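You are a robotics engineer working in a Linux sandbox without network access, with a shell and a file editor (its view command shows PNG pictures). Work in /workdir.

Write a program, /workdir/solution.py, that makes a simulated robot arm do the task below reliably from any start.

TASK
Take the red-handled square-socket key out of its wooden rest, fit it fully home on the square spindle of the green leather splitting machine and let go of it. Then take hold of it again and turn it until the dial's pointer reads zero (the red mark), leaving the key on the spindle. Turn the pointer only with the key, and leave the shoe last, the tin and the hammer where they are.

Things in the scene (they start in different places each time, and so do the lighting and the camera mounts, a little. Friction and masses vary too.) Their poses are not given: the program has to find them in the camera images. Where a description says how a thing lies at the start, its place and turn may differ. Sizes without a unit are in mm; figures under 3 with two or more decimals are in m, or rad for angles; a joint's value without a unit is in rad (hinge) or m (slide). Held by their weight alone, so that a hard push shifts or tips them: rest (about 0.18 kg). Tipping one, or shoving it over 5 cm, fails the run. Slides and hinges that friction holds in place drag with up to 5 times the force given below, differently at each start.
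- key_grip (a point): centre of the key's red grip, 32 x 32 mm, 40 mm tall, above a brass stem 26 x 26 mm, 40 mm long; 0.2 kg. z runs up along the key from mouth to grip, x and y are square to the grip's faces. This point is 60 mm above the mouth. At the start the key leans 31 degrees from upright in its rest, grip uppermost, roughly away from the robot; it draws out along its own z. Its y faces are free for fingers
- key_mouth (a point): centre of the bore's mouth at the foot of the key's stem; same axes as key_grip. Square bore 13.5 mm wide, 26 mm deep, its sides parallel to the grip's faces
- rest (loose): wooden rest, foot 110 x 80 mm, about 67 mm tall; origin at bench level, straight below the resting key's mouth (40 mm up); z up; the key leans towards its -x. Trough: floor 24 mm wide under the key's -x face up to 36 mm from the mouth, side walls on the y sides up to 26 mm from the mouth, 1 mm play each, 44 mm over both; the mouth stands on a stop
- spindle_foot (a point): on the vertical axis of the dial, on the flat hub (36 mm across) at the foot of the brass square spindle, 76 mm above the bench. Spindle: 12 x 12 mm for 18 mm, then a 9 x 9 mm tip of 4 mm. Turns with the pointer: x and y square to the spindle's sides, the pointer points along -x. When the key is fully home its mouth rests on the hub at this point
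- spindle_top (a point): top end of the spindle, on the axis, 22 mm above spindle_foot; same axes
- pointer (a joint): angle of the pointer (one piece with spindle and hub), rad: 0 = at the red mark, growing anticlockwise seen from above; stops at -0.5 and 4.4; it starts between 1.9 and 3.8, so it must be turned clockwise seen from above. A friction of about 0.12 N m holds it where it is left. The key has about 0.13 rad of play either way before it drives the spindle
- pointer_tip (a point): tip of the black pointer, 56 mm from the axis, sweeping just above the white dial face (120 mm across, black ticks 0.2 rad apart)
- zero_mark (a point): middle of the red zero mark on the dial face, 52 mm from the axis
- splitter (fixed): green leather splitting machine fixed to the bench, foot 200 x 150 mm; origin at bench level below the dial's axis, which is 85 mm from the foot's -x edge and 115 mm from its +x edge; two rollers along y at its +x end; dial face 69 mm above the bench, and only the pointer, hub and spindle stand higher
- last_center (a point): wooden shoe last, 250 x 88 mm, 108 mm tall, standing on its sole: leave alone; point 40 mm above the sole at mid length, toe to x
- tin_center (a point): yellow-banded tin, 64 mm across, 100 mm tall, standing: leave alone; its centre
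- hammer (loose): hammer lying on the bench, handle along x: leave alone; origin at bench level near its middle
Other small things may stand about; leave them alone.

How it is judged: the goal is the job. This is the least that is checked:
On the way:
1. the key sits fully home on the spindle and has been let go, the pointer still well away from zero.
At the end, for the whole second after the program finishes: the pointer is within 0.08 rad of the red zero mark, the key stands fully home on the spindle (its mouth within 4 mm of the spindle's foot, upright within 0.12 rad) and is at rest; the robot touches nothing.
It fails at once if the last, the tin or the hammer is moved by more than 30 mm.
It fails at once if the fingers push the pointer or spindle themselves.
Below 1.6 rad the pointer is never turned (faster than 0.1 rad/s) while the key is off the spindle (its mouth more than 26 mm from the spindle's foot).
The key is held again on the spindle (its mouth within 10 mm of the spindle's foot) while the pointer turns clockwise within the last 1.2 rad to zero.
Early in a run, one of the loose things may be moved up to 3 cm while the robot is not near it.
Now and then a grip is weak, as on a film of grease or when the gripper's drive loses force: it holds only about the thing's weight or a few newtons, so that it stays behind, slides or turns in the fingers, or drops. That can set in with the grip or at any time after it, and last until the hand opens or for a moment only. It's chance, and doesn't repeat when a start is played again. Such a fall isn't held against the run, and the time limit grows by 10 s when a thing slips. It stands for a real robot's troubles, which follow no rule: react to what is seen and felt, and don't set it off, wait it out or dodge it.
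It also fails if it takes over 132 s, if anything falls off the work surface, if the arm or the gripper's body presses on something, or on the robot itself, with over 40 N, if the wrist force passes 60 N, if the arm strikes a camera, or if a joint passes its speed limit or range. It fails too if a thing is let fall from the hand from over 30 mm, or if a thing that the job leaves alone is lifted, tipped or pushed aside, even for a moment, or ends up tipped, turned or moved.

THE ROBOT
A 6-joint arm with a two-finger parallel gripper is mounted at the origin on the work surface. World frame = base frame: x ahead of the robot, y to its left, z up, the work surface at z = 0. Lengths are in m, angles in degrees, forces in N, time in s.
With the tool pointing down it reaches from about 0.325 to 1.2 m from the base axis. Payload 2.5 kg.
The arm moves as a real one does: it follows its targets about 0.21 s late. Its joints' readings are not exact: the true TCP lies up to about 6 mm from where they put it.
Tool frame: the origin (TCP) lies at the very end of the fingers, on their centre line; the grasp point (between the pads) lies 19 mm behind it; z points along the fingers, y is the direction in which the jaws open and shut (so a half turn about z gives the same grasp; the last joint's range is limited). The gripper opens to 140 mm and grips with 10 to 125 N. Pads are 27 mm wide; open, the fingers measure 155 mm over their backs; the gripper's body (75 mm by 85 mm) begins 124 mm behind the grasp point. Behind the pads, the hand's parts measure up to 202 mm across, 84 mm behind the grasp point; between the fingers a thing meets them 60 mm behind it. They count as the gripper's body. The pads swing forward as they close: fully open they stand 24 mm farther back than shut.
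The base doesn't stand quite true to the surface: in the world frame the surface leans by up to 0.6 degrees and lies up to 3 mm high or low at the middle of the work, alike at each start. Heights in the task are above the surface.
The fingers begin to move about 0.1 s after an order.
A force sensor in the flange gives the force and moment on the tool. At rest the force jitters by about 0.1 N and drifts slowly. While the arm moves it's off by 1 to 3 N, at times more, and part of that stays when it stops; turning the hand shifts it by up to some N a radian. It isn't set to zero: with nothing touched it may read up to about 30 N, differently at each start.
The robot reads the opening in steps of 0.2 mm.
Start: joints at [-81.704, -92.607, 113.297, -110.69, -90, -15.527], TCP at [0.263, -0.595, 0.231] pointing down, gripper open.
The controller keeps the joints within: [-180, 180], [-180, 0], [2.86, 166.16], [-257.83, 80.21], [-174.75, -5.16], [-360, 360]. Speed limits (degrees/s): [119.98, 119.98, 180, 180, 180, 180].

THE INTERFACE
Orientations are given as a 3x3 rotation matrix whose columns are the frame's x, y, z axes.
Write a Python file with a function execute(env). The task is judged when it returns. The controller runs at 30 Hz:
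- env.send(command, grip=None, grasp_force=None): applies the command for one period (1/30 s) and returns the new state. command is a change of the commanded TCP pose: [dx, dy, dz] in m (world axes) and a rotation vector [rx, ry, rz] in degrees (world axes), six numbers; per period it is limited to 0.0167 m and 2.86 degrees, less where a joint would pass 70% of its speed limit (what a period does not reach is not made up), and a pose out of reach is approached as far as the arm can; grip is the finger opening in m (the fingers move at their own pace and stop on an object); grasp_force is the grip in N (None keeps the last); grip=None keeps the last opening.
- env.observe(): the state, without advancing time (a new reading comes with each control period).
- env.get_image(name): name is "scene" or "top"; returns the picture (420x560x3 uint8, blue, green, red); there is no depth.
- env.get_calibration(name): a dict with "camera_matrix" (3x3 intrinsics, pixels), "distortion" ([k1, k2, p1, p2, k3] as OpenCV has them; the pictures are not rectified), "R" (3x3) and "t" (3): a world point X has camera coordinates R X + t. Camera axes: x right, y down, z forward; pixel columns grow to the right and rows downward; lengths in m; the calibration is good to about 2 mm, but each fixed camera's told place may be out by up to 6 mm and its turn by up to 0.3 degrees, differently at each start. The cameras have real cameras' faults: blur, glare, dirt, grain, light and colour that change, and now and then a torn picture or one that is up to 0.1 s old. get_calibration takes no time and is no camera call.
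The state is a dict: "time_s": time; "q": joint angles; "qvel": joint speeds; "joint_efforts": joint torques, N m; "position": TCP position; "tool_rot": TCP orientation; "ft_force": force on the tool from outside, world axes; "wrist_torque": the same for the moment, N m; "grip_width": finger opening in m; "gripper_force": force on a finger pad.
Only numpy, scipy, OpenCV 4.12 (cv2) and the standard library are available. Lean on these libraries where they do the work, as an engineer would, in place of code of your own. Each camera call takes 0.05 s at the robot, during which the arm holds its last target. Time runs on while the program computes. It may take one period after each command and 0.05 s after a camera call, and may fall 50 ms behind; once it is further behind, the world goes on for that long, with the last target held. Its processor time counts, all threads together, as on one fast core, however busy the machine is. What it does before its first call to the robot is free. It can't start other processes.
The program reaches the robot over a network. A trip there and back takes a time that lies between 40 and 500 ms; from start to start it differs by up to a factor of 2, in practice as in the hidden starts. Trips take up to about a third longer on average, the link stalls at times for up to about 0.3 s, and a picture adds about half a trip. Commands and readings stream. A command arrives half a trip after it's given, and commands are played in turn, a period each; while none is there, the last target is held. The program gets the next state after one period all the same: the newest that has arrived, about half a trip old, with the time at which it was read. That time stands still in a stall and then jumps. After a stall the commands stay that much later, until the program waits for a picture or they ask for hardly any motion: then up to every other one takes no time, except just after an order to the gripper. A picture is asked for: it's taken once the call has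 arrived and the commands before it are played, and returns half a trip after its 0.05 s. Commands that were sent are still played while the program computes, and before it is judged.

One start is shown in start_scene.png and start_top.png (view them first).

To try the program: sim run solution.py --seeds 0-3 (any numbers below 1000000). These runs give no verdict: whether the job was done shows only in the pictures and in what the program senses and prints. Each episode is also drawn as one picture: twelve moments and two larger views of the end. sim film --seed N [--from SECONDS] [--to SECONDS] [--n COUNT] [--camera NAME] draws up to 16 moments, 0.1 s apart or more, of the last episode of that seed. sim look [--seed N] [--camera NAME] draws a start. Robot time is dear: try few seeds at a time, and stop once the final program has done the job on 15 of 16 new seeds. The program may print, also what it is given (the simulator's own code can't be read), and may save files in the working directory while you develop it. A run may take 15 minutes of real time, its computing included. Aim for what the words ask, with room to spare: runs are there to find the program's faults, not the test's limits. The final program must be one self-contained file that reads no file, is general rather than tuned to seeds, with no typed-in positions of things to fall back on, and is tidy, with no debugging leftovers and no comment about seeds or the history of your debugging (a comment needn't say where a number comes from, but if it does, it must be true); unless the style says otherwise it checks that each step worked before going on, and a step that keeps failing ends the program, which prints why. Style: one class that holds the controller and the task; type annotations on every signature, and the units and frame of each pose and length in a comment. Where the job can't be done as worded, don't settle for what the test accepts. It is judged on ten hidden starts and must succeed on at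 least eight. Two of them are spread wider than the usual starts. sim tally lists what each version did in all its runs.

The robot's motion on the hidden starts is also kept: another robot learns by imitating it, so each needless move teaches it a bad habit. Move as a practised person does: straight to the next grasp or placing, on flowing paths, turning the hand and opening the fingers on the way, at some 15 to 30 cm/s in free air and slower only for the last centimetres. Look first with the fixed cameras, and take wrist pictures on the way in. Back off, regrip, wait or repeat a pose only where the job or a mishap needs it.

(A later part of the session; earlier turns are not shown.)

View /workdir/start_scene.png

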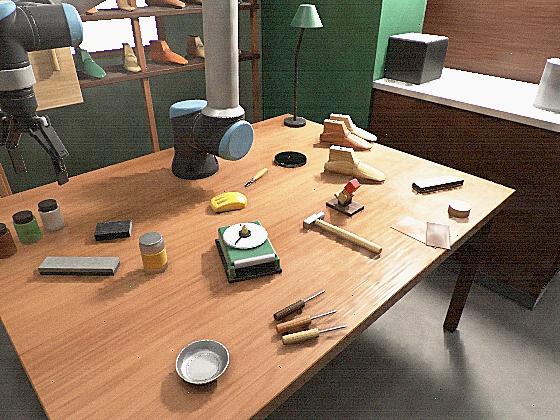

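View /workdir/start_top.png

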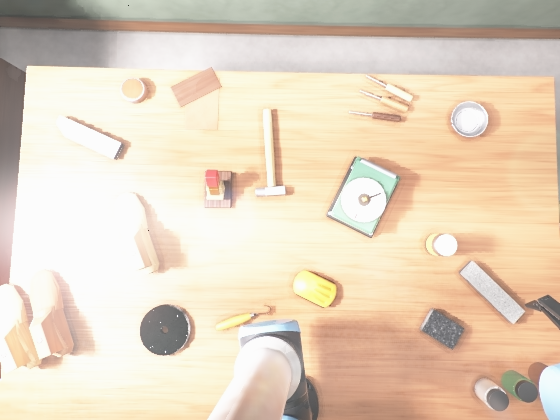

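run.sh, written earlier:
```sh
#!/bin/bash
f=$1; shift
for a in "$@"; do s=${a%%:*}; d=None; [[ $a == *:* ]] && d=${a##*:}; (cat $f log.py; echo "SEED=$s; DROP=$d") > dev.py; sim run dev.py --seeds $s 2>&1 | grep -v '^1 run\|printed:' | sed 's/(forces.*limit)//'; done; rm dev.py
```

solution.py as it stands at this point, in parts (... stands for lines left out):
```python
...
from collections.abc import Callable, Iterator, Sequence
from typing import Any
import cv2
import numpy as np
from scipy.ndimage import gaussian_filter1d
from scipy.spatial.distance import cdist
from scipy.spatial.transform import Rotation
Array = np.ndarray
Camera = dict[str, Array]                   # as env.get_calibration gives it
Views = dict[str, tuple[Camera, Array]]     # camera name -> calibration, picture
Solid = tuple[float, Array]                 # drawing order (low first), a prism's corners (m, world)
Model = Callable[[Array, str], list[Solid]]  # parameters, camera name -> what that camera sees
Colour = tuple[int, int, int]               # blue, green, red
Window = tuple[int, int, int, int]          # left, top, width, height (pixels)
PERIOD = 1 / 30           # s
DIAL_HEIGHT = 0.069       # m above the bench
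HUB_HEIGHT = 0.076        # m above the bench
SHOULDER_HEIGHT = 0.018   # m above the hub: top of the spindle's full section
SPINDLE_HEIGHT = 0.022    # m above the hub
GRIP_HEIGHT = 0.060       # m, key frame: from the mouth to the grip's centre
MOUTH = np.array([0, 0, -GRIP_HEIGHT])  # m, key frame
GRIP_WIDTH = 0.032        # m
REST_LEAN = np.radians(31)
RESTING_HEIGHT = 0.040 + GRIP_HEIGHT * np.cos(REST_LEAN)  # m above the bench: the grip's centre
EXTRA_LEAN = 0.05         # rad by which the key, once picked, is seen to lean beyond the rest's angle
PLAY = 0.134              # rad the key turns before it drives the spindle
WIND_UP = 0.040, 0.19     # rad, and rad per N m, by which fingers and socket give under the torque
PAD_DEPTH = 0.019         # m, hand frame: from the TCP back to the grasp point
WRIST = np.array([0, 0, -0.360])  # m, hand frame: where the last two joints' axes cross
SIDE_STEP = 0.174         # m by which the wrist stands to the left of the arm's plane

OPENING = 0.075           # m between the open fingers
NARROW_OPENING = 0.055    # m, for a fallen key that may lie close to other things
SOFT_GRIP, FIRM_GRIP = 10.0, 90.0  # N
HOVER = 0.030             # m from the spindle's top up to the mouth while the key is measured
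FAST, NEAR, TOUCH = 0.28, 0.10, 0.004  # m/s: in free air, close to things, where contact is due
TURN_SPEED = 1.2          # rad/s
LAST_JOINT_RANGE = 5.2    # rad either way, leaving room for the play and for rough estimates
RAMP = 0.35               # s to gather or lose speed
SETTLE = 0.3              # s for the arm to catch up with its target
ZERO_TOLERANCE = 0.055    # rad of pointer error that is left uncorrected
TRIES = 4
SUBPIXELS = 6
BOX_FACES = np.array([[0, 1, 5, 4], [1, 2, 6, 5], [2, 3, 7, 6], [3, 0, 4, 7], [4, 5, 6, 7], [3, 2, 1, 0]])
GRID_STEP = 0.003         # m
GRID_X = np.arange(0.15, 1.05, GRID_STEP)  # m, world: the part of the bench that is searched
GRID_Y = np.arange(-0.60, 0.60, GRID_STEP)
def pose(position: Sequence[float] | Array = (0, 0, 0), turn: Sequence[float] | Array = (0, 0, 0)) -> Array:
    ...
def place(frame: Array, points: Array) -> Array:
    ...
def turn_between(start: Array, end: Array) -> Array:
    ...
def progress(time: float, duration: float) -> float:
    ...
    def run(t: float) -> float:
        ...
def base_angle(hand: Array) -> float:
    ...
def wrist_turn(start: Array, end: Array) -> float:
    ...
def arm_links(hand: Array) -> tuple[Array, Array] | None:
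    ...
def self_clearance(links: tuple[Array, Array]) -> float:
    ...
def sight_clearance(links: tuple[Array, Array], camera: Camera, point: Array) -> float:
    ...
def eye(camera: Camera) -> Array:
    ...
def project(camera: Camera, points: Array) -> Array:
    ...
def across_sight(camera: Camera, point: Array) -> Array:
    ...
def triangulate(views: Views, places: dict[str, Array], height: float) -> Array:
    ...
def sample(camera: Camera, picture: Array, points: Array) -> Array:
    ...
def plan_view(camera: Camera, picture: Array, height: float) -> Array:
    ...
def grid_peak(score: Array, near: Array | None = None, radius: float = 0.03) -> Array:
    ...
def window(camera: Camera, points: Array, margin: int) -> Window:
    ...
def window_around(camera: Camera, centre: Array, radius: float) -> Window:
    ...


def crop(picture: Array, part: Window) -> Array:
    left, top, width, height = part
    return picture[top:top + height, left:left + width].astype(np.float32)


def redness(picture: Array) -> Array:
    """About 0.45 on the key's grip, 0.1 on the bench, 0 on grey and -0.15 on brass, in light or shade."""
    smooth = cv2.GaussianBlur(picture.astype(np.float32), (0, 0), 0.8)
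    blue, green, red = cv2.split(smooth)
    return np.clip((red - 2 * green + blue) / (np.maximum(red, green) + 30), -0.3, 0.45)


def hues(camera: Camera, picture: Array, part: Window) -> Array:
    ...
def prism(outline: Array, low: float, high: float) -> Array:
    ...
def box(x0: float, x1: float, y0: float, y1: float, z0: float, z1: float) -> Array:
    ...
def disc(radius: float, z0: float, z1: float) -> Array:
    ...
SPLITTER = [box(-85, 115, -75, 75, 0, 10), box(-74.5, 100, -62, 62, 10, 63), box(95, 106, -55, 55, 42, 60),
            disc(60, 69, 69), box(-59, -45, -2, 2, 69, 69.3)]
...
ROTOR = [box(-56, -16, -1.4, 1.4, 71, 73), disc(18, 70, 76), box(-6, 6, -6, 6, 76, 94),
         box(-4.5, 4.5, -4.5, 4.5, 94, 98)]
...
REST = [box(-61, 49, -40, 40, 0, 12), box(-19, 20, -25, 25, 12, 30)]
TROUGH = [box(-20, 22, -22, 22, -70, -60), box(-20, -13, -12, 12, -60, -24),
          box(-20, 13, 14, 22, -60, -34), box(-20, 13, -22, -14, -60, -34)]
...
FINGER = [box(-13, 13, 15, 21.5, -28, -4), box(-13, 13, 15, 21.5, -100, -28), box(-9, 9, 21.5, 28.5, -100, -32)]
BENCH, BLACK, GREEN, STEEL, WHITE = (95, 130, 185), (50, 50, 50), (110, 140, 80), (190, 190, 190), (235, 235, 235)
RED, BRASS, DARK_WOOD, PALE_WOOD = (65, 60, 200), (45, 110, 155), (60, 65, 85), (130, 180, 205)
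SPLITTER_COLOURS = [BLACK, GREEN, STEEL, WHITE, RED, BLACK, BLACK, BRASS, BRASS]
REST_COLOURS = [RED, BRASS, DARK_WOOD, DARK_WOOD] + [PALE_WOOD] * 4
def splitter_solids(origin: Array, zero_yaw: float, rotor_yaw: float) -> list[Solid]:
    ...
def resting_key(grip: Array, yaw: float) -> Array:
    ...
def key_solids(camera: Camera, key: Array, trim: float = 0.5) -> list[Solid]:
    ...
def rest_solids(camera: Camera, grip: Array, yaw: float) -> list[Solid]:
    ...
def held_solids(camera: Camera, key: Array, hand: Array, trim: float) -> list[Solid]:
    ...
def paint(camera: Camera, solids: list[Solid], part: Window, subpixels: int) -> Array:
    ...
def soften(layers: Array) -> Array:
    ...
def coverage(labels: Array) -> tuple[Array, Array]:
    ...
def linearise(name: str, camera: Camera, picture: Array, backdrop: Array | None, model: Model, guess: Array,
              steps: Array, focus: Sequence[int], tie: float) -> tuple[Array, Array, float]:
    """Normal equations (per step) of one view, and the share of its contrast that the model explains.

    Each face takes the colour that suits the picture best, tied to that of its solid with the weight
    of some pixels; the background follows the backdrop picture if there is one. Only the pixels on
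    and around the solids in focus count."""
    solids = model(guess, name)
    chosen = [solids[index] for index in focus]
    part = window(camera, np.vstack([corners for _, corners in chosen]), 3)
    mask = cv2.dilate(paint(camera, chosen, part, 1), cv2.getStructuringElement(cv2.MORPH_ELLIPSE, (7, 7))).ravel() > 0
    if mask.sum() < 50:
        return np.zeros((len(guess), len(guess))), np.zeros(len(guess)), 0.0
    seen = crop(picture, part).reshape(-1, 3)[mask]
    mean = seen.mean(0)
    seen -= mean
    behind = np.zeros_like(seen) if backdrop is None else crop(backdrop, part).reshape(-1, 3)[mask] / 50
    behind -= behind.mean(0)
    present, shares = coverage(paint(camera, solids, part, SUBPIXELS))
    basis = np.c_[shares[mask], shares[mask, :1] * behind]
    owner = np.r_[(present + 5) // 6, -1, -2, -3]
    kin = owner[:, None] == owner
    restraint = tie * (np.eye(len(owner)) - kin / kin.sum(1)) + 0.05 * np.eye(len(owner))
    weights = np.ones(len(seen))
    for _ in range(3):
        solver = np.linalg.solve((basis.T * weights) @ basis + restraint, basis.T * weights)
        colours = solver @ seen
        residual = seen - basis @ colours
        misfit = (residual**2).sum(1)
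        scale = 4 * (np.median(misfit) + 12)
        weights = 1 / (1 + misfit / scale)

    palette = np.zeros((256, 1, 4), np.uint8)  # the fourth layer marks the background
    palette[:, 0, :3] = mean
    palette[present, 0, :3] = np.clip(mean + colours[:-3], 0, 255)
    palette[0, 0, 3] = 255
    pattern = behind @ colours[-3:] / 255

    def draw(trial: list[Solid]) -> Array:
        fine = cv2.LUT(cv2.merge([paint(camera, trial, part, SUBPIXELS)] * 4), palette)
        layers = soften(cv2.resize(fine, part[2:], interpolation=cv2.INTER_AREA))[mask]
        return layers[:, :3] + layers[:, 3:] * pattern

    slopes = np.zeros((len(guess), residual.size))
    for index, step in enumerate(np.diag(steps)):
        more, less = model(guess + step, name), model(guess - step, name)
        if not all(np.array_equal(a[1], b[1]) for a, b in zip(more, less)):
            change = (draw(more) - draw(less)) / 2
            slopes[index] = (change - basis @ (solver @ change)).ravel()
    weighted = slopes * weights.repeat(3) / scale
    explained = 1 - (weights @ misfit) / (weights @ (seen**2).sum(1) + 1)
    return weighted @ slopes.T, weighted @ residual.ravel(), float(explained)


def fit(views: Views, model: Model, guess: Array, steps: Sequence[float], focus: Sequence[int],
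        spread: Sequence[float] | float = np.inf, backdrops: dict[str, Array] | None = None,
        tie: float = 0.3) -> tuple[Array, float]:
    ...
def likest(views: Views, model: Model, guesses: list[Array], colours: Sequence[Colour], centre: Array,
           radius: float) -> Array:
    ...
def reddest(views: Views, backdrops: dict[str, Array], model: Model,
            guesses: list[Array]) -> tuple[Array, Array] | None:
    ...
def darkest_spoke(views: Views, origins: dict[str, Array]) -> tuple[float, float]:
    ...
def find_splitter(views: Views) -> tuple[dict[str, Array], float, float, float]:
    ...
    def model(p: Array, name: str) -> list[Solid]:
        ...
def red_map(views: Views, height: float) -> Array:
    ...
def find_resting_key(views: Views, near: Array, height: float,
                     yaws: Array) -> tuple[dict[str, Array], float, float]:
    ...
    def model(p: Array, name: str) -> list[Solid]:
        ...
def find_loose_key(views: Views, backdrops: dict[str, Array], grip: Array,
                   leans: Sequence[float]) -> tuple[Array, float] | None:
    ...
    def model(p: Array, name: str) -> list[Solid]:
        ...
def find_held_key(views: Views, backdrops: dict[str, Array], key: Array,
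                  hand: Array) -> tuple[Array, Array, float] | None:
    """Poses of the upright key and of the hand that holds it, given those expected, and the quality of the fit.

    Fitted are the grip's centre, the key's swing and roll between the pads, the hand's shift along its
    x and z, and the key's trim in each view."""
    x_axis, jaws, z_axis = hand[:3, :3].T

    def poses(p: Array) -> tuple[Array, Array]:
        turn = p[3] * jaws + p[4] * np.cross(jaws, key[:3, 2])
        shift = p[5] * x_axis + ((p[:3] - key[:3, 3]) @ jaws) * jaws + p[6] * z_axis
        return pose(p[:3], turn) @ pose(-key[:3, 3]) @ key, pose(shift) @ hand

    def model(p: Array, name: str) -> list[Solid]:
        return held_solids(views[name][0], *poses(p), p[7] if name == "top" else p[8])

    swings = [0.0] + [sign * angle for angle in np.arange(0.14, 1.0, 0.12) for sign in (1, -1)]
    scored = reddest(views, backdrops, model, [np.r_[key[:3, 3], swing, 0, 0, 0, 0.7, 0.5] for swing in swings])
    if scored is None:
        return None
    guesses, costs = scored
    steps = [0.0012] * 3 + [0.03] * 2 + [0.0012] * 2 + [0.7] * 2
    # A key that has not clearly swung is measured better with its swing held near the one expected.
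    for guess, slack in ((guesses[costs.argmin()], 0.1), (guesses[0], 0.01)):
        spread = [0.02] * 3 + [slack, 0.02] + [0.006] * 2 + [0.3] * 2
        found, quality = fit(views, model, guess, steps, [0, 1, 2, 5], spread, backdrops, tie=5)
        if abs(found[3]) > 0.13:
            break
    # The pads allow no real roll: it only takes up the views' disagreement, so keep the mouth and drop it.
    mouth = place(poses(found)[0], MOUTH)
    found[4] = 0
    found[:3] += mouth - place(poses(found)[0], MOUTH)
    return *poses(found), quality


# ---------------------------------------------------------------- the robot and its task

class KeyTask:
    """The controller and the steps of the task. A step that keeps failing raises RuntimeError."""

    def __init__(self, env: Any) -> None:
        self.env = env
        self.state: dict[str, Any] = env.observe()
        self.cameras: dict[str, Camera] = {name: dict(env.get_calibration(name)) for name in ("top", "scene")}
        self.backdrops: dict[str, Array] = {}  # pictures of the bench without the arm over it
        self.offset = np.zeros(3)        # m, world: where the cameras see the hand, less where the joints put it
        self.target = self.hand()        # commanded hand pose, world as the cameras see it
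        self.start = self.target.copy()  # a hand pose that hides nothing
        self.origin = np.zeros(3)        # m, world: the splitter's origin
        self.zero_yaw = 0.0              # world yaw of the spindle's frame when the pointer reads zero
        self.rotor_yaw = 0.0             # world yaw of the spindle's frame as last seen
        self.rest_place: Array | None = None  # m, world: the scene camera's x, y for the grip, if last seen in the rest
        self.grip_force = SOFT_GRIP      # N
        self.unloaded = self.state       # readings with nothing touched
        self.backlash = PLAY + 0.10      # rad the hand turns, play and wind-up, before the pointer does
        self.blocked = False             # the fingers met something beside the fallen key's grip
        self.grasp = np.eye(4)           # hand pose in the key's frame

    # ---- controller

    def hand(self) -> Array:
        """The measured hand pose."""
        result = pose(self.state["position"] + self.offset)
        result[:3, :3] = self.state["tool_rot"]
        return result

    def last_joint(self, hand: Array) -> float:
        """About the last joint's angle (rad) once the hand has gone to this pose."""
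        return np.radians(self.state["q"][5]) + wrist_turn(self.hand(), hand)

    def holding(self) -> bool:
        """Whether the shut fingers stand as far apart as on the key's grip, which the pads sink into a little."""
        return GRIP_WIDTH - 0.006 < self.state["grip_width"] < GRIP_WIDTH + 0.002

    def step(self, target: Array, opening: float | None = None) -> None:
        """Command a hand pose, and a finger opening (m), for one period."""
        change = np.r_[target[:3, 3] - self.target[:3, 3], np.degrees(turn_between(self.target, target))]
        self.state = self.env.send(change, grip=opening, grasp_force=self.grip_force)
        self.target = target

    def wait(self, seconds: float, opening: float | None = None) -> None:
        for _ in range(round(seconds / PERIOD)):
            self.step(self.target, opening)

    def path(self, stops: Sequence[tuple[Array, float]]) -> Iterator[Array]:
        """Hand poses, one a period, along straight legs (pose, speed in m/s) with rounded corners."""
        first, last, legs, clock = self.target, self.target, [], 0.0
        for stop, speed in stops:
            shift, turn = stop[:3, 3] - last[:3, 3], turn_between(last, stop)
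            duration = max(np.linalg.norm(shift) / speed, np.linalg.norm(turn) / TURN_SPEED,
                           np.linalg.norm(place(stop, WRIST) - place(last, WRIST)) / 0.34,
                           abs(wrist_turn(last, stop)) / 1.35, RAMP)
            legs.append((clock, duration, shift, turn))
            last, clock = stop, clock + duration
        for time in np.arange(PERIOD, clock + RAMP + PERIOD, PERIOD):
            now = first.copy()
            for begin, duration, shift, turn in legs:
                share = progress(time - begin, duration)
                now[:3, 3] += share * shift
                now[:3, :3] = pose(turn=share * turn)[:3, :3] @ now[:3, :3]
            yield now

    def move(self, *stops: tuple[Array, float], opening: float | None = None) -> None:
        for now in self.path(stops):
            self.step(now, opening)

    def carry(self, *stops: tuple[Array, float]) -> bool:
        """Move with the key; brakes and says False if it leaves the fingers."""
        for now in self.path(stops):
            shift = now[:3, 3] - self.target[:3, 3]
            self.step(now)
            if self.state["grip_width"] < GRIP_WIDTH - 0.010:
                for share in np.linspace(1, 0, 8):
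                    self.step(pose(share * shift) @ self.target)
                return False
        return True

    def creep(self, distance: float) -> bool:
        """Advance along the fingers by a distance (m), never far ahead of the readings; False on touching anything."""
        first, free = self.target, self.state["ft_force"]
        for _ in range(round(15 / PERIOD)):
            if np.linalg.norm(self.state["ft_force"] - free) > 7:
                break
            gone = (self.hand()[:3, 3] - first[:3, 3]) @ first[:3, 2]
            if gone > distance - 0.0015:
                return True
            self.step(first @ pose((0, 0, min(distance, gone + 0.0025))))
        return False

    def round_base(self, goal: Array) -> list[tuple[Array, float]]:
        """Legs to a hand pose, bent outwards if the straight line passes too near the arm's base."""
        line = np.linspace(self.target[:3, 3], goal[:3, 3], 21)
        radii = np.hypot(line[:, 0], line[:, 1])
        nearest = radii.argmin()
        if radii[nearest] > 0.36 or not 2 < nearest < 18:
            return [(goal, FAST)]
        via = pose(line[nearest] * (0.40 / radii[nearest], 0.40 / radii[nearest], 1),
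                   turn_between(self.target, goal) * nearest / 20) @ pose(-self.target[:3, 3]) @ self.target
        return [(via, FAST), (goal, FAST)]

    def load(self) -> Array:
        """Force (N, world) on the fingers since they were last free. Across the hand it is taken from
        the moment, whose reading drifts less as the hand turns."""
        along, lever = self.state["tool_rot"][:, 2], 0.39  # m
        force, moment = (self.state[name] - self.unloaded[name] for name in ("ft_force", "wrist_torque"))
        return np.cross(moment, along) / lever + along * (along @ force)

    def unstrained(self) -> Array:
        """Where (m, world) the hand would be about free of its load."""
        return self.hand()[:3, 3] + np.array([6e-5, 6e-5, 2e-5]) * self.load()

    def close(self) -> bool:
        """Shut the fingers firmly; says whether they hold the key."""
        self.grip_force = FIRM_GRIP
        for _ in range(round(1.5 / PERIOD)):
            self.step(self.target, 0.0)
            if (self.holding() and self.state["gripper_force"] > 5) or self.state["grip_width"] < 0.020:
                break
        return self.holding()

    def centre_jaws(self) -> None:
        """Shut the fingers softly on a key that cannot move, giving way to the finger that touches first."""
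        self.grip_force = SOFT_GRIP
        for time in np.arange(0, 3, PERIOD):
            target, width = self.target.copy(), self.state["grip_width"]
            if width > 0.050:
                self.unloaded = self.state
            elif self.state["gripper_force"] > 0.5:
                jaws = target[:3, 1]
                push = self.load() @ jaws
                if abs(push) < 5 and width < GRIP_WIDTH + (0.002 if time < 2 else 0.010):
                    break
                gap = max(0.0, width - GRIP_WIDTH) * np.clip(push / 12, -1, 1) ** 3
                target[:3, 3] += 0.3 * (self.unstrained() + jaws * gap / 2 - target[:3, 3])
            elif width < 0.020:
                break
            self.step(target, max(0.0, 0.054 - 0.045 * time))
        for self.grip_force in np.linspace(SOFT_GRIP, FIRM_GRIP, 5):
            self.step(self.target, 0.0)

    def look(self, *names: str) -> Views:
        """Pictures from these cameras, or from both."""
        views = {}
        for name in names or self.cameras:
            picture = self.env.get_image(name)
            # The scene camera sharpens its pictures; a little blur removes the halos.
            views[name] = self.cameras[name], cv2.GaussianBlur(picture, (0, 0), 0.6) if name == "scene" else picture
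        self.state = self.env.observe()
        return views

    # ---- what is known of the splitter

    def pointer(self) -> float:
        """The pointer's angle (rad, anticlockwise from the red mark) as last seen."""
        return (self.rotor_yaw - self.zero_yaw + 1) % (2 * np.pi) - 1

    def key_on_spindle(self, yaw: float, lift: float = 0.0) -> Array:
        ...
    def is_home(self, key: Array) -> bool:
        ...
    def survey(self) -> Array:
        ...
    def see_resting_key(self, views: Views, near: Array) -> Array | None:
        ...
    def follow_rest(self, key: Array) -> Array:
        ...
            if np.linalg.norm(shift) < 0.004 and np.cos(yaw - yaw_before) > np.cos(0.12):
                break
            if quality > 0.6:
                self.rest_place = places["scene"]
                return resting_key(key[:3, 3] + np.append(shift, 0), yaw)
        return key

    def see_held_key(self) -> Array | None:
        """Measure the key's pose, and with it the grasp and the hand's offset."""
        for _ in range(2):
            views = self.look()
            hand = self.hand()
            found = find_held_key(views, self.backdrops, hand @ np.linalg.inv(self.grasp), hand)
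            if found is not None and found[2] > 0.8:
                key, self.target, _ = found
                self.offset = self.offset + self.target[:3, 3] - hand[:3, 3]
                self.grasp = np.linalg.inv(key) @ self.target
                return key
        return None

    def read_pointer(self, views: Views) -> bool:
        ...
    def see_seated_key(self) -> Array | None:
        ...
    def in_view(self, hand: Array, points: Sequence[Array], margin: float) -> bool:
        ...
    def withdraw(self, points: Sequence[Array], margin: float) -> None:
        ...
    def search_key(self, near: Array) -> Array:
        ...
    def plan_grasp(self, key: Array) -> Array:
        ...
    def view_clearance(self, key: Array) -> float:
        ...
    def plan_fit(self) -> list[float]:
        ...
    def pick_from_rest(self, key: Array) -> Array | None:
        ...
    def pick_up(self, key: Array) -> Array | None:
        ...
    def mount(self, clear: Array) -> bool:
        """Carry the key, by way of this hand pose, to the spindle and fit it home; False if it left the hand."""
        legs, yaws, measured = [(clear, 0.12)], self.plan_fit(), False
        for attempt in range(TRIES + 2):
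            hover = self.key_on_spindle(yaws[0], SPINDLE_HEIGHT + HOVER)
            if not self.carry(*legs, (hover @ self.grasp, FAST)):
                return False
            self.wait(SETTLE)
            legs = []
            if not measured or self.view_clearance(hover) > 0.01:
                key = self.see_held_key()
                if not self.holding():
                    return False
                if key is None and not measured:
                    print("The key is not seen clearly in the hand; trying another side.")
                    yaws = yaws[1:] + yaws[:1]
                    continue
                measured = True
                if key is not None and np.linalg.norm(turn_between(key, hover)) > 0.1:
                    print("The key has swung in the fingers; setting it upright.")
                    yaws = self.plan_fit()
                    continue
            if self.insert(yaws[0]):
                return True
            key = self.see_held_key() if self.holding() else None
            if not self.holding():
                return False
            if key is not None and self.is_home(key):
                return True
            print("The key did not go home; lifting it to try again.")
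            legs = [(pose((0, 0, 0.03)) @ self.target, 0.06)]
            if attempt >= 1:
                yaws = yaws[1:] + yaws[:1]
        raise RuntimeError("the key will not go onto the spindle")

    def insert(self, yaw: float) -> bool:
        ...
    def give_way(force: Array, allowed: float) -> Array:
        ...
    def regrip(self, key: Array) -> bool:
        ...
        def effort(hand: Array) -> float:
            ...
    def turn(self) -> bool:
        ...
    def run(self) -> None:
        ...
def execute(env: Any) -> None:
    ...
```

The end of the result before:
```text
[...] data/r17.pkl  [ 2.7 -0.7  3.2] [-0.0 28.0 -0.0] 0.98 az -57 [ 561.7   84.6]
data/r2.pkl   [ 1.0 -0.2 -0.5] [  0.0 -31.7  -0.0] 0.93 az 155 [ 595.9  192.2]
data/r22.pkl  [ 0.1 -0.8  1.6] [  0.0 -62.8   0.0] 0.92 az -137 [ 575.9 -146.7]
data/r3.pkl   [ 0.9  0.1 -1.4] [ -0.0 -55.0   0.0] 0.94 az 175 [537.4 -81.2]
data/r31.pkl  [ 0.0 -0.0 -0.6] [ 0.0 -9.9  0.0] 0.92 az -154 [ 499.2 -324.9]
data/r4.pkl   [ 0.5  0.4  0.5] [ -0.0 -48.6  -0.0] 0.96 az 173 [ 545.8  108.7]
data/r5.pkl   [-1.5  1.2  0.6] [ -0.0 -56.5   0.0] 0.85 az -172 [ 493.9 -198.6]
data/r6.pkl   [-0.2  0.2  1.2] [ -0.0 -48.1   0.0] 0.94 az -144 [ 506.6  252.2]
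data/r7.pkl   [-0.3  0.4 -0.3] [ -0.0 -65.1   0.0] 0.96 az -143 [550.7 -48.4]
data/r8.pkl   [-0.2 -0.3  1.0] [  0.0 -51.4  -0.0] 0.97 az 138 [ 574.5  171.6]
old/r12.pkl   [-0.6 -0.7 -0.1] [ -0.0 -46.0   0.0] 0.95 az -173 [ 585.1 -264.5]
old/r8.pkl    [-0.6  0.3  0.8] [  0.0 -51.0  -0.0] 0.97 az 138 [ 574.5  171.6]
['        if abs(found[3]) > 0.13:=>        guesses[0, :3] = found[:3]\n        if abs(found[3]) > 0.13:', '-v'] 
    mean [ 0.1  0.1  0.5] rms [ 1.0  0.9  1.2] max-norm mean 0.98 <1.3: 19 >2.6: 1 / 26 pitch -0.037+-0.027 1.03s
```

```bash
cd /workdir && python3 - <<'E'
s=open('solution.py').read()
s=s.replace('''        if abs(found[3]) > 0.13:
            break
''','''        if abs(found[3]) > 0.13:
            break
        guesses[0, :3] = found[:3]
''')
s=s.replace('''    for guess, slack in ((guesses[costs.argmin()], 0.1), (guesses[0], 0.01)):''','''    for index, slack in ((costs.argmin(), 0.1), (0, 0.01)):''')
s=s.replace("fit(views, model, guess, steps, [0, 1, 2, 5], spread","fit(views, model, guesses[index], steps, [0, 1, 2, 5], spread")
open('solution.py','w').write(s)
E
awk 'length>120' solution.py; sed -n '/^def reddest/,/^# ----.*finding/p;/^def find_loose_key/,/^# ----.*robot/p' solution.py
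sed 's/^EXTRA_LEAN = 0.05/EXTRA_LEAN = 0.5/' solution.py > inj.py; ./run.sh inj.py 44 45
```

```text
def reddest(views: Views, backdrops: dict[str, Array], model: Model,
            guesses: list[Array]) -> tuple[Array, Array] | None:
    """Shift each guess for the key onto the red that is seen, and score its hues: the shifted guesses
    and their costs, or None if a camera sees no red. The parameters begin with the grip's centre
    (m, world) and the solids with grip and stem."""
    centre = guesses[0][:3]
    expected = np.repeat([(0, 0), (0.42, 0), (-0.15, 0.45), (0, 0)], [1, 6, 6, 243], 0)  # hues by label
    looks, slopes = [], []
    for name, (camera, picture) in views.items():
        part = window_around(camera, centre, 0.075)
        seen = hues(camera, picture, part)
        red = seen[..., 0]
        _, _, stats, middles = cv2.connectedComponentsWithStats((red > max(0.65 * red.max(), 0.15)).astype(np.uint8))
        if len(stats) < 2 or stats[1:, cv2.CC_STAT_AREA].max() < 8:
            return None
        middle = middles[1 + stats[1:, cv2.CC_STAT_AREA].argmax()]
        looks.append((name, camera, part, seen, hues(camera, backdrops[name], part), middle))
        slopes.append((project(camera, centre + 0.001 * np.eye(3)) - project(camera, centre)).T / 0.001)
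    shifted, costs = np.array(guesses), np.zeros(len(guesses))
    for index, guess in enumerate(shifted):
        for _ in range(2):
            misses = []
            for name, camera, part, _, _, middle in looks:
                labels = paint(camera, model(guess, name), part, 3)[1::3, 1::3]
                rows, columns = np.nonzero((labels >= 1) & (labels <= 6))
                misses.append(middle - (columns.mean(), rows.mean()) if len(rows) else np.zeros(2))
            guess[:3] += np.linalg.lstsq(np.vstack(slopes), np.concatenate(misses), rcond=None)[0]
        for name, camera, part, seen, behind, _ in looks:
            labels = paint(camera, model(guess, name), part, 3)[1::3, 1::3]
            costs[index] += ((seen - np.where(labels[..., None] == 0, behind, expected[labels]))**2).sum()
    return shifted, costs


# ---------------------------------------------------------------- finding the things
def find_loose_key(views: Views, backdrops: dict[str, Array], grip: Array,
                   leans: Sequence[float]) -> tuple[Array, float] | None:
    """Pose of the key with its grip near a point (m, world) and about one of these leans from upright,
    and the quality of the fit."""
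    def model(p: Array, name: str) -> list[Solid]:
        return key_solids(views[name][0], pose(p[:3], p[3:6]) @ pose(turn=(0, 0, p[6])) @ pose(turn=(0, p[7], 0)))

    guesses = [np.r_[grip, 0, 0, 0, yaw, lean] for lean in leans
               for yaw in np.arange(0, 2 * np.pi if np.sin(lean) > 0.1 else np.pi / 2, np.pi / 12)]
    scored = reddest(views, backdrops, model, guesses)
    if scored is None:
        return None
    guesses, costs = scored
    lowest = guesses[:, 2] - GRIP_HEIGHT * np.cos(guesses[:, 7]) - 0.013 * np.sin(guesses[:, 7])  # m, world
    best = guesses[np.where(lowest > -0.010, costs, np.inf).argmin()]  # the stem cannot reach into the bench
    found, quality = fit(views, lambda p, name: model(np.r_[p, best[6:]], name), best[:6], [0.0015] * 3 + [0.05] * 3,
                         [0, 1], [0.01] * 3 + [0.03, 0.03, 0.3], backdrops, tie=5)
    return pose(found[:3], found[3:]) @ pose(turn=(0, 0, best[6])) @ pose(turn=(0, best[7], 0)), quality


def find_held_key(views: Views, backdrops: dict[str, Array], key: Array,
                  hand: Array) -> tuple[Array, Array, float] | None:
    """Poses of the upright key and of the hand that holds it, given those expected, and the quality of the fit.

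    Fitted are the grip's centre, the key's swing and roll between the pads, the hand's shift along its
    x and z, and the key's trim in each view."""
    x_axis, jaws, z_axis = hand[:3, :3].T

    def poses(p: Array) -> tuple[Array, Array]:
        turn = p[3] * jaws + p[4] * np.cross(jaws, key[:3, 2])
        shift = p[5] * x_axis + ((p[:3] - key[:3, 3]) @ jaws) * jaws + p[6] * z_axis
        return pose(p[:3], turn) @ pose(-key[:3, 3]) @ key, pose(shift) @ hand

    def model(p: Array, name: str) -> list[Solid]:
        return held_solids(views[name][0], *poses(p), p[7] if name == "top" else p[8])

    swings = [0.0] + [sign * angle for angle in np.arange(0.14, 1.0, 0.12) for sign in (1, -1)]
    scored = reddest(views, backdrops, model, [np.r_[key[:3, 3], swing, 0, 0, 0, 0.7, 0.5] for swing in swings])
    if scored is None:
        return None
    guesses, costs = scored
    steps = [0.0012] * 3 + [0.03] * 2 + [0.0012] * 2 + [0.7] * 2
    # A key that has not clearly swung is measured better with its swing held near the one expected.
    for index, slack in ((costs.argmin(), 0.1), (0, 0.01)):
        spread = [0.02] * 3 + [slack, 0.02] + [0.006] * 2 + [0.3] * 2
        found, quality = fit(views, model, guesses[index], steps, [0, 1, 2, 5], spread, backdrops, tie=5)
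        if abs(found[3]) > 0.13:
            break
        guesses[0, :3] = found[:3]
    # The pads allow no real roll: it only takes up the views' disagreement, so keep the mouth and drop it.
    mouth = place(poses(found)[0], MOUTH)
    found[4] = 0
    found[:3] += mouth - place(poses(found)[0], MOUTH)
    return *poses(found), quality


# ---------------------------------------------------------------- the robot and its task
seed 44: ran (38.29 s, 1.89 s of it while the program computed)
  peaks : {'wrist_N': 21.29, 'joint_speed': 0.58}
    The key has swung in the fingers; setting it upright.
    Done: the key is home and the pointer reads -0.010 rad.
seed 44 drawn, picture: /workdir/pics/film_60_44.png
seed 45: ran (38.28 s, 5.55 s of it while the program computed)
  peaks : {'wrist_N': 8.89, 'joint_speed': 0.63}
    The key is not seen clearly in the hand; trying another side.
    The key is not seen clearly in the hand; trying another side.
    The key is not seen clearly in the hand; trying another side.
    The key is not seen clearly in the hand; trying another side.
    The key is not seen clearly in the hand; trying another side.
    The key is not seen clearly in the hand; trying another side.
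    Stopped: the key will not go onto the spindle.
seed 45 drawn, picture: /workdir/pics/film_61_45.png
```

```bash
cd /workdir && cat > s36.py <<'E'
import pickle,numpy as np,types,cv2,sys
np.set_printoptions(suppress=True,precision=2,linewidth=250)
src=open('solution.py').read()
for a in sys.argv[2:]:
    x,y=a.split('=>');assert x in src,x;src=src.replace(x,y)
M=types.ModuleType('m');exec(src,M.__dict__)
bl=lambda n,p: cv2.GaussianBlur(p,(0,0),.6) if n=='scene' else p
o=[]
D=pickle.load(open(f'data/r{sys.argv[1]}.pkl','rb'));ev=[e for e in D['N'].get('ev',[]) if 'post' in e];I=D['I']
ref={n:bl(n,im) for n,im,*_ in I[ev[0]['j1']-2:ev[0]['j1']]}
for e in [e for e in ev if e['name']=='see_held_key'][:6]:
    P=e['pre'];V={n:(P['cameras'][n],bl(n,im)) for n,im,*_ in I[e['j1']-2:e['j1']]}
    st=I[e['j1']-1][2];H=M.pose(st['position']+P['offset']);H[:3,:3]=st['tool_rot'];K=H@np.linalg.inv(P['grasp'])
    r=M.find_held_key(V,ref,K,H);print(st['grip_width'],None if r is None else (M.turn_between(K,r[0])@H[:3,1],r[2],(r[0]-K)[:3,3]*1000))
    for n,(cam,im) in V.items():
        w=M.window_around(cam,K[:3,3],.08);Z=6
        z=cv2.resize(M.crop(im,w).astype('uint8'),None,fx=Z,fy=Z,interpolation=cv2.INTER_CUBIC)
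        if r is not None:L=M.paint(cam,M.held_solids(cam,r[0],r[1],0),w,Z);z[(L!=np.roll(L,1,0))|(L!=np.roll(L,1,1))]=(255,255,0)
        o.append(cv2.resize(z,(400,400),interpolation=cv2.INTER_AREA))
o+=[o[0]*0]*(-len(o)%4)
cv2.imwrite('z.png',np.vstack([np.hstack(o[i:i+4]) for i in range(0,len(o),4)]))
E
python3 s36.py 45
```

View /workdir/z.png

```text
0.029264000000000002 (np.float64(0.47445845285348637), 0.6453539304352057, array([ 6.24, -3.74, -5.2 ]))
0.029264000000000002 (np.float64(-0.002390826479296826), 0.7261654740567525, array([ -0.96, -27.22,  75.31]))
0.029264000000000002 (np.float64(0.4560782508464746), 0.7319080555240477, array([-0.58, -3.49, -7.52]))
0.029264000000000002 (np.float64(0.4743619390851255), 0.651161415702342, array([ 6.67, -3.62, -5.69]))
0.029264000000000002 (np.float64(0.25118122082082317), 0.6698429671483805, array([-23.73, -32.26,  76.33]))
0.029264000000000002 (np.float64(0.33907548407466803), 0.4435921582857414, array([ -5.28, -13.82,  63.09]))
```

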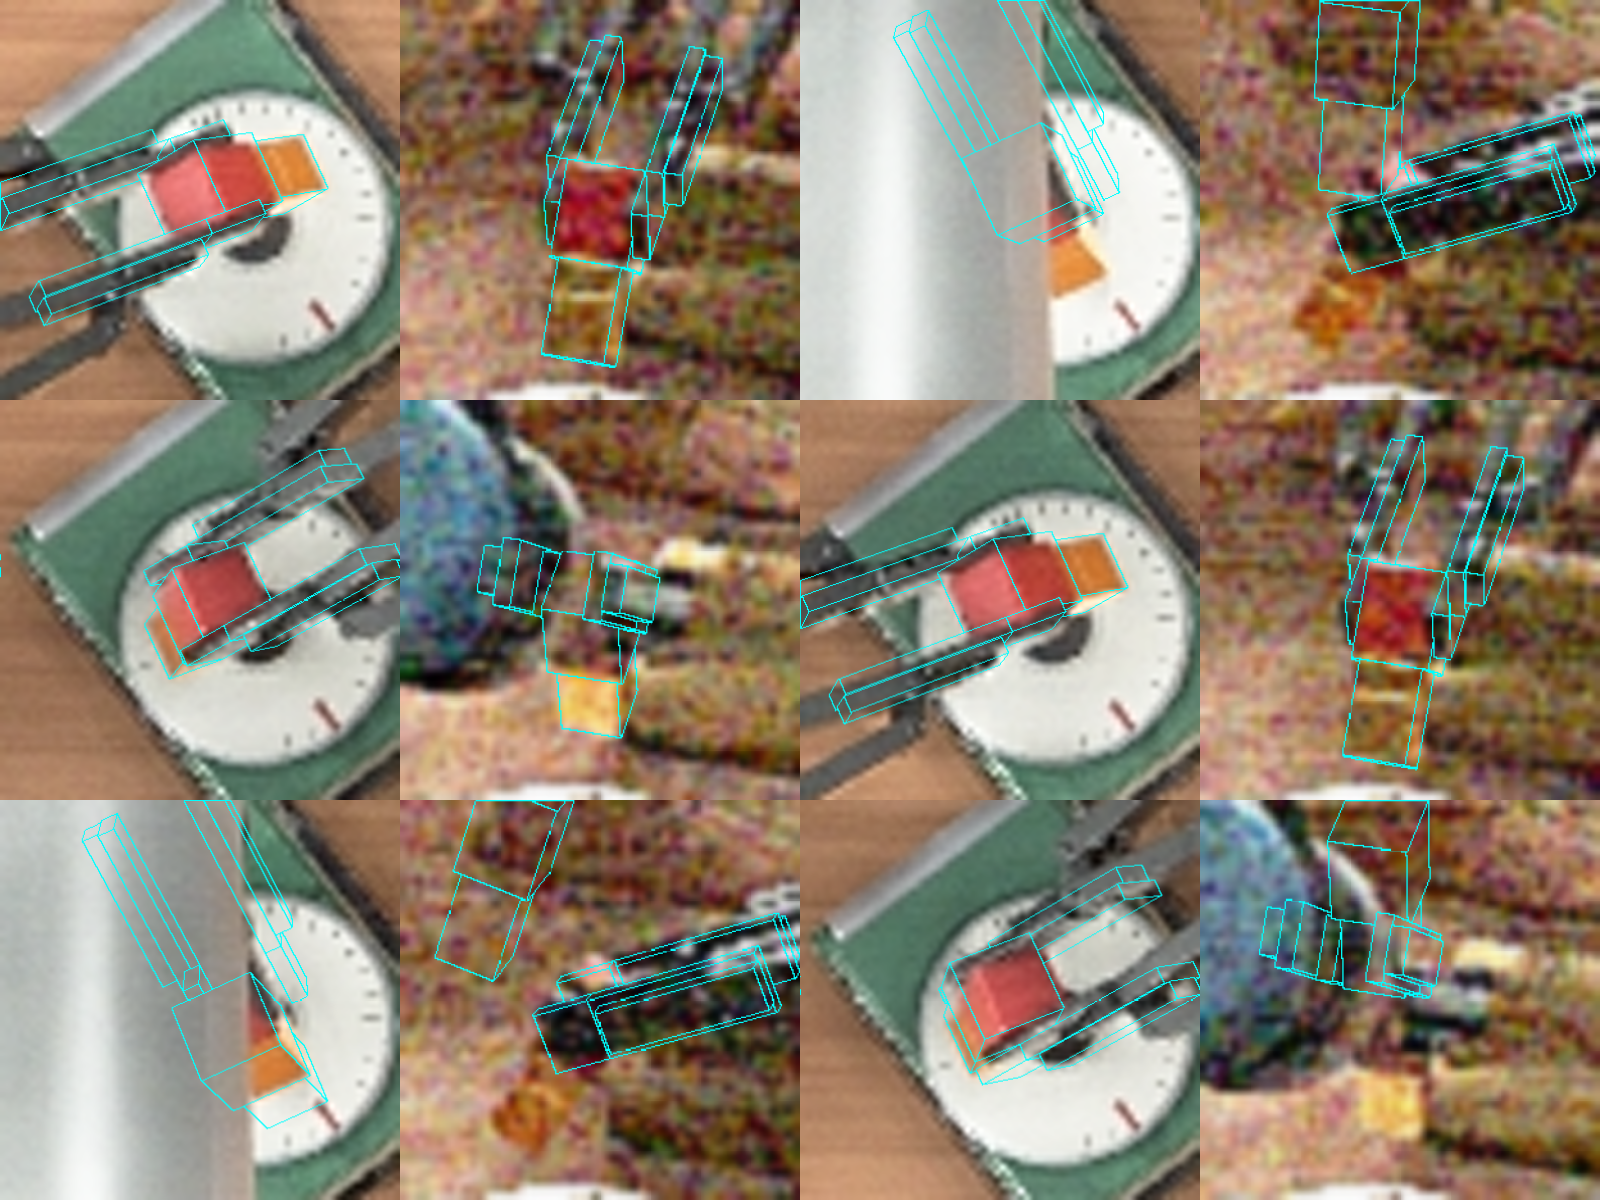

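```bash
cd /workdir && cat > g1.py <<'E'
import pickle,glob,numpy as np,cv2,time
def grain(p):
    p=p.astype(np.float32)
    d=p[::4,:-4:4]-2*p[::4,2:-2:4]+p[::4,4::4]
    return np.median((d**2).sum(2))/6/.79
for f in sorted(glob.glob('data/r*.pkl')):
    I=pickle.load(open(f,'rb'))['I']
    print(f,'top',[int(grain(im)) for n,im,*_ in I if n=='top'][:5],'scene',[int(grain(cv2.GaussianBlur(im,(0,0),.6))) for n,im,*_ in I if n=='scene'][:6])
t=time.time();grain(I[0][1]);print(time.time()-t)
E
python3 g1.py; python3 s36.py 45 "    return weighted @ slopes.T=>    DBG[name]=(weights@misfit/weights.sum(),weights@(seen**2).sum(1)/weights.sum())
    return weighted @ slopes.T" "    mouth = place(poses(found)[0], MOUTH)=>    print(DBG);mouth = place(poses(found)[0], MOUTH)" "SUBPIXELS = 6=>SUBPIXELS = 6;DBG={}"
```

```text
data/r0.pkl top [1, 1, 1] scene [110, 115, 106, 110]
data/r1.pkl top [1, 1, 1] scene [7, 7, 7, 7]
data/r100.pkl top [41, 35, 44] scene [107, 108, 110, 101]
data/r101.pkl top [1, 1, 1] scene [8, 8, 8, 9]
data/r102.pkl top [1, 1, 1] scene [7, 7, 7, 7]
data/r103.pkl top [1, 1, 1] scene [7, 7, 7, 7]
data/r104.pkl top [1, 1, 1] scene [9, 9, 10, 9]
data/r105.pkl top [1, 1, 1, 1] scene [14, 15, 14, 14, 14]
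data/r106.pkl top [2, 2, 2] scene [17, 17, 17, 16]
data/r107.pkl top [6, 9, 8] scene [12, 11, 11, 11]
data/r11.pkl top [1, 1, 1] scene [7, 7, 7, 7]
data/r12.pkl top [8, 7, 9] scene [7, 7, 7, 7]
data/r13.pkl top [64, 64, 89, 66, 79] scene [18, 18, 18, 18, 18, 18]
data/r15.pkl top [5, 6, 5] scene [5, 6, 5, 5]
data/r17.pkl top [1, 1, 1, 1, 1] scene [8, 8, 8, 8, 8, 8]
data/r19.pkl top [1, 1, 1, 1, 1] scene [18, 17, 17, 17, 18, 17]
data/r2.pkl top [51, 59, 54] scene [7, 7, 7, 7]
data/r22.pkl top [1, 1, 1, 1] scene [8, 8, 8, 8, 8]
data/r3.pkl top [7, 7, 6] scene [7, 7, 6, 7]
data/r30.pkl top [4, 5, 4, 5, 4] scene [7, 7, 7, 7, 7, 7]
data/r31.pkl top [77, 73, 77, 78] scene [7, 7, 7, 7, 7, 7]
data/r4.pkl top [1, 1, 1] scene [7, 7, 6, 7]
data/r44.pkl top [2, 3, 3, 3] scene [30, 30, 31, 29, 29]
data/r45.pkl top [13, 15, 14, 14, 14] scene [510, 558, 493, 500, 516, 533]
data/r5.pkl top [1, 1, 1] scene [151, 147, 144, 142]
data/r6.pkl top [74, 90, 92] scene [48, 48, 51, 47]
data/r7.pkl top [1, 1, 1] scene [7, 7, 7, 7]
data/r8.pkl top [1, 1, 1] scene [7, 7, 7, 7]
data/r9.pkl top [107, 10, 82, 81, 79] scene [17, 16, 17, 17, 16, 16]
0.0010678768157958984
{'top': (np.float64(388.43840069671427), np.float64(10780.346323013135)), 'scene': (np.float64(1056.3341083772195), np.float64(2978.55637346869))}
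0.029264000000000002 (np.float64(0.47445845285348637), 0.6453539304352057, array([ 6.24, -3.74, -5.2 ]))
{'top': (np.float64(1061.6581883382062), np.float64(3877.004125093643)), 'scene': (np.float64(1023.3066387382875), np.float64(3739.981710079246))}
0.029264000000000002 (np.float64(-0.002390826479296826), 0.7261654740567525, array([ -0.96, -27.22,  75.31]))
{'top': (np.float64(634.7207565963311), np.float64(7915.208429243112)), 'scene': (np.float64(1884.4638141471644), np.float64(7029.167304383917))}
0.029264000000000002 (np.float64(0.4560782508464746), 0.7319080555240477, array([-0.58, -3.49, -7.52]))
{'top': (np.float64(381.6915075577633), np.float64(9570.620746325201)), 'scene': (np.float64(1111.1908464854523), np.float64(3185.3989591639465))}
0.029264000000000002 (np.float64(0.4743619390851255), 0.651161415702342, array([ 6.67, -3.62, -5.69]))
{'top': (np.float64(1770.838602135611), np.float64(5363.623780758327)), 'scene': (np.float64(1009.2969693017857), np.float64(3535.744249480395))}
0.029264000000000002 (np.float64(0.25118122082082317), 0.6698429671483805, array([-23.73, -32.26,  76.33]))
{'top': (np.float64(1393.9503178496018), np.float64(10299.00033016132)), 'scene': (np.float64(1974.8015427541688), np.float64(3549.195748138973))}
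0.029264000000000002 (np.float64(0.33907548407466803), 0.4435921582857414, array([ -5.28, -13.82,  63.09]))
```

```bash
cd /workdir && python3 - <<'E'
s=open('solution.py').read()
old=s[s.index("    def look(self"):s.index("    # ---- what is known of the splitter")]
s=s.replace(old,'''    def picture(self, name: str) -> Array:
        """One picture. The scene camera sharpens its own; a little blur removes the halos."""
        picture = self.env.get_image(name)
        return cv2.GaussianBlur(picture, (0, 0), 0.6) if name == "scene" else picture

    def look(self, *names: str) -> Views:
        """Pictures from these cameras, or from both; a very grainy camera gives the mean of several."""
        views = {}
        for name in names or self.cameras:
            pictures = [self.picture(name)]
            pictures += [self.picture(name) for _ in range(min(3, int(grain(pictures[0]) / 130)))]
            views[name] = self.cameras[name], np.mean(pictures, 0).round().astype(np.uint8)
        self.state = self.env.observe()
        return views

''')
s=s.replace('''def redness(picture''','''def grain(picture: Array) -> float:
    """About the variance of the picture's noise (grey levels squared, summed over the colours)."""
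    pixels = picture[::4, ::2].astype(np.float32)
    return float(np.median((np.diff(pixels, 2, axis=1)[:, ::4]**2).sum(2))) / 4.7


def redness(picture''')
s=s.replace('''    explained = 1 - (weights @ misfit) / (weights @ (seen**2).sum(1) + 1)
''','''    noise = min(grain(picture) * weights.sum(), weights @ misfit / 2)
    explained = 1 - (weights @ misfit - noise) / (weights @ (seen**2).sum(1) - noise + 1)
''')
s=s.replace('''and the share of its contrast that the model explains.
''','''and the share of its contrast, grain apart, that the model explains.
''')
s=s.replace('''            found = find_held_key(views, self.backdrops, hand @ np.linalg.inv(self.grasp), hand)
            if found is not None and found[2] > 0.8:
''','''            expected = hand @ np.linalg.inv(self.grasp)
            found = find_held_key(views, self.backdrops, expected, hand)
            if found is not None and found[2] > 0.78 and np.linalg.norm(found[0][:3, 3] - expected[:3, 3]) < 0.04:
''')
open('solution.py','w').write(s)
E
awk 'length>120' solution.py; python3 s36.py 45
sed 's/^EXTRA_LEAN = 0.05/EXTRA_LEAN = 0.5/' solution.py > inj.py; ./run.sh inj.py 45; python3 s36.py 45
```

```text
0.029264000000000002 (np.float64(0.47445845285348637), 0.7741457263410232, array([ 6.24, -3.74, -5.2 ]))
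0.029264000000000002 (np.float64(-0.002390826479296826), 0.7289256575917225, array([ -0.96, -27.22,  75.31]))
0.029264000000000002 (np.float64(0.4560782508464746), 0.78939769443985, array([-0.58, -3.49, -7.52]))
0.029264000000000002 (np.float64(0.4743619390851255), 0.7728923022112423, array([ 6.67, -3.62, -5.69]))
0.029264000000000002 (np.float64(0.25118122082082317), 0.6716547189317831, array([-23.73, -32.26,  76.33]))
0.029264000000000002 (np.float64(0.33907548407466803), 0.5209845090794943, array([ -5.28, -13.82,  63.09]))
seed 45: ran (47.17 s, 2.12 s of it while the program computed)
  peaks : {'wrist_N': 12.54, 'joint_speed': 0.57}
    The key has swung in the fingers; setting it upright.
    The pointer reads 2.913 rad; going on.
    Done: the key is home and the pointer reads -0.010 rad.
seed 45 drawn, picture: /workdir/pics/film_62_45.png
0.029264000000000002 (np.float64(0.43026050925868836), 0.7754146078879576, array([ -7.42,  13.13, -15.2 ]))
0.029264000000000002 (np.float64(-0.1934011915807955), 0.9035609684396584, array([-2.96,  0.34, -8.35]))
```

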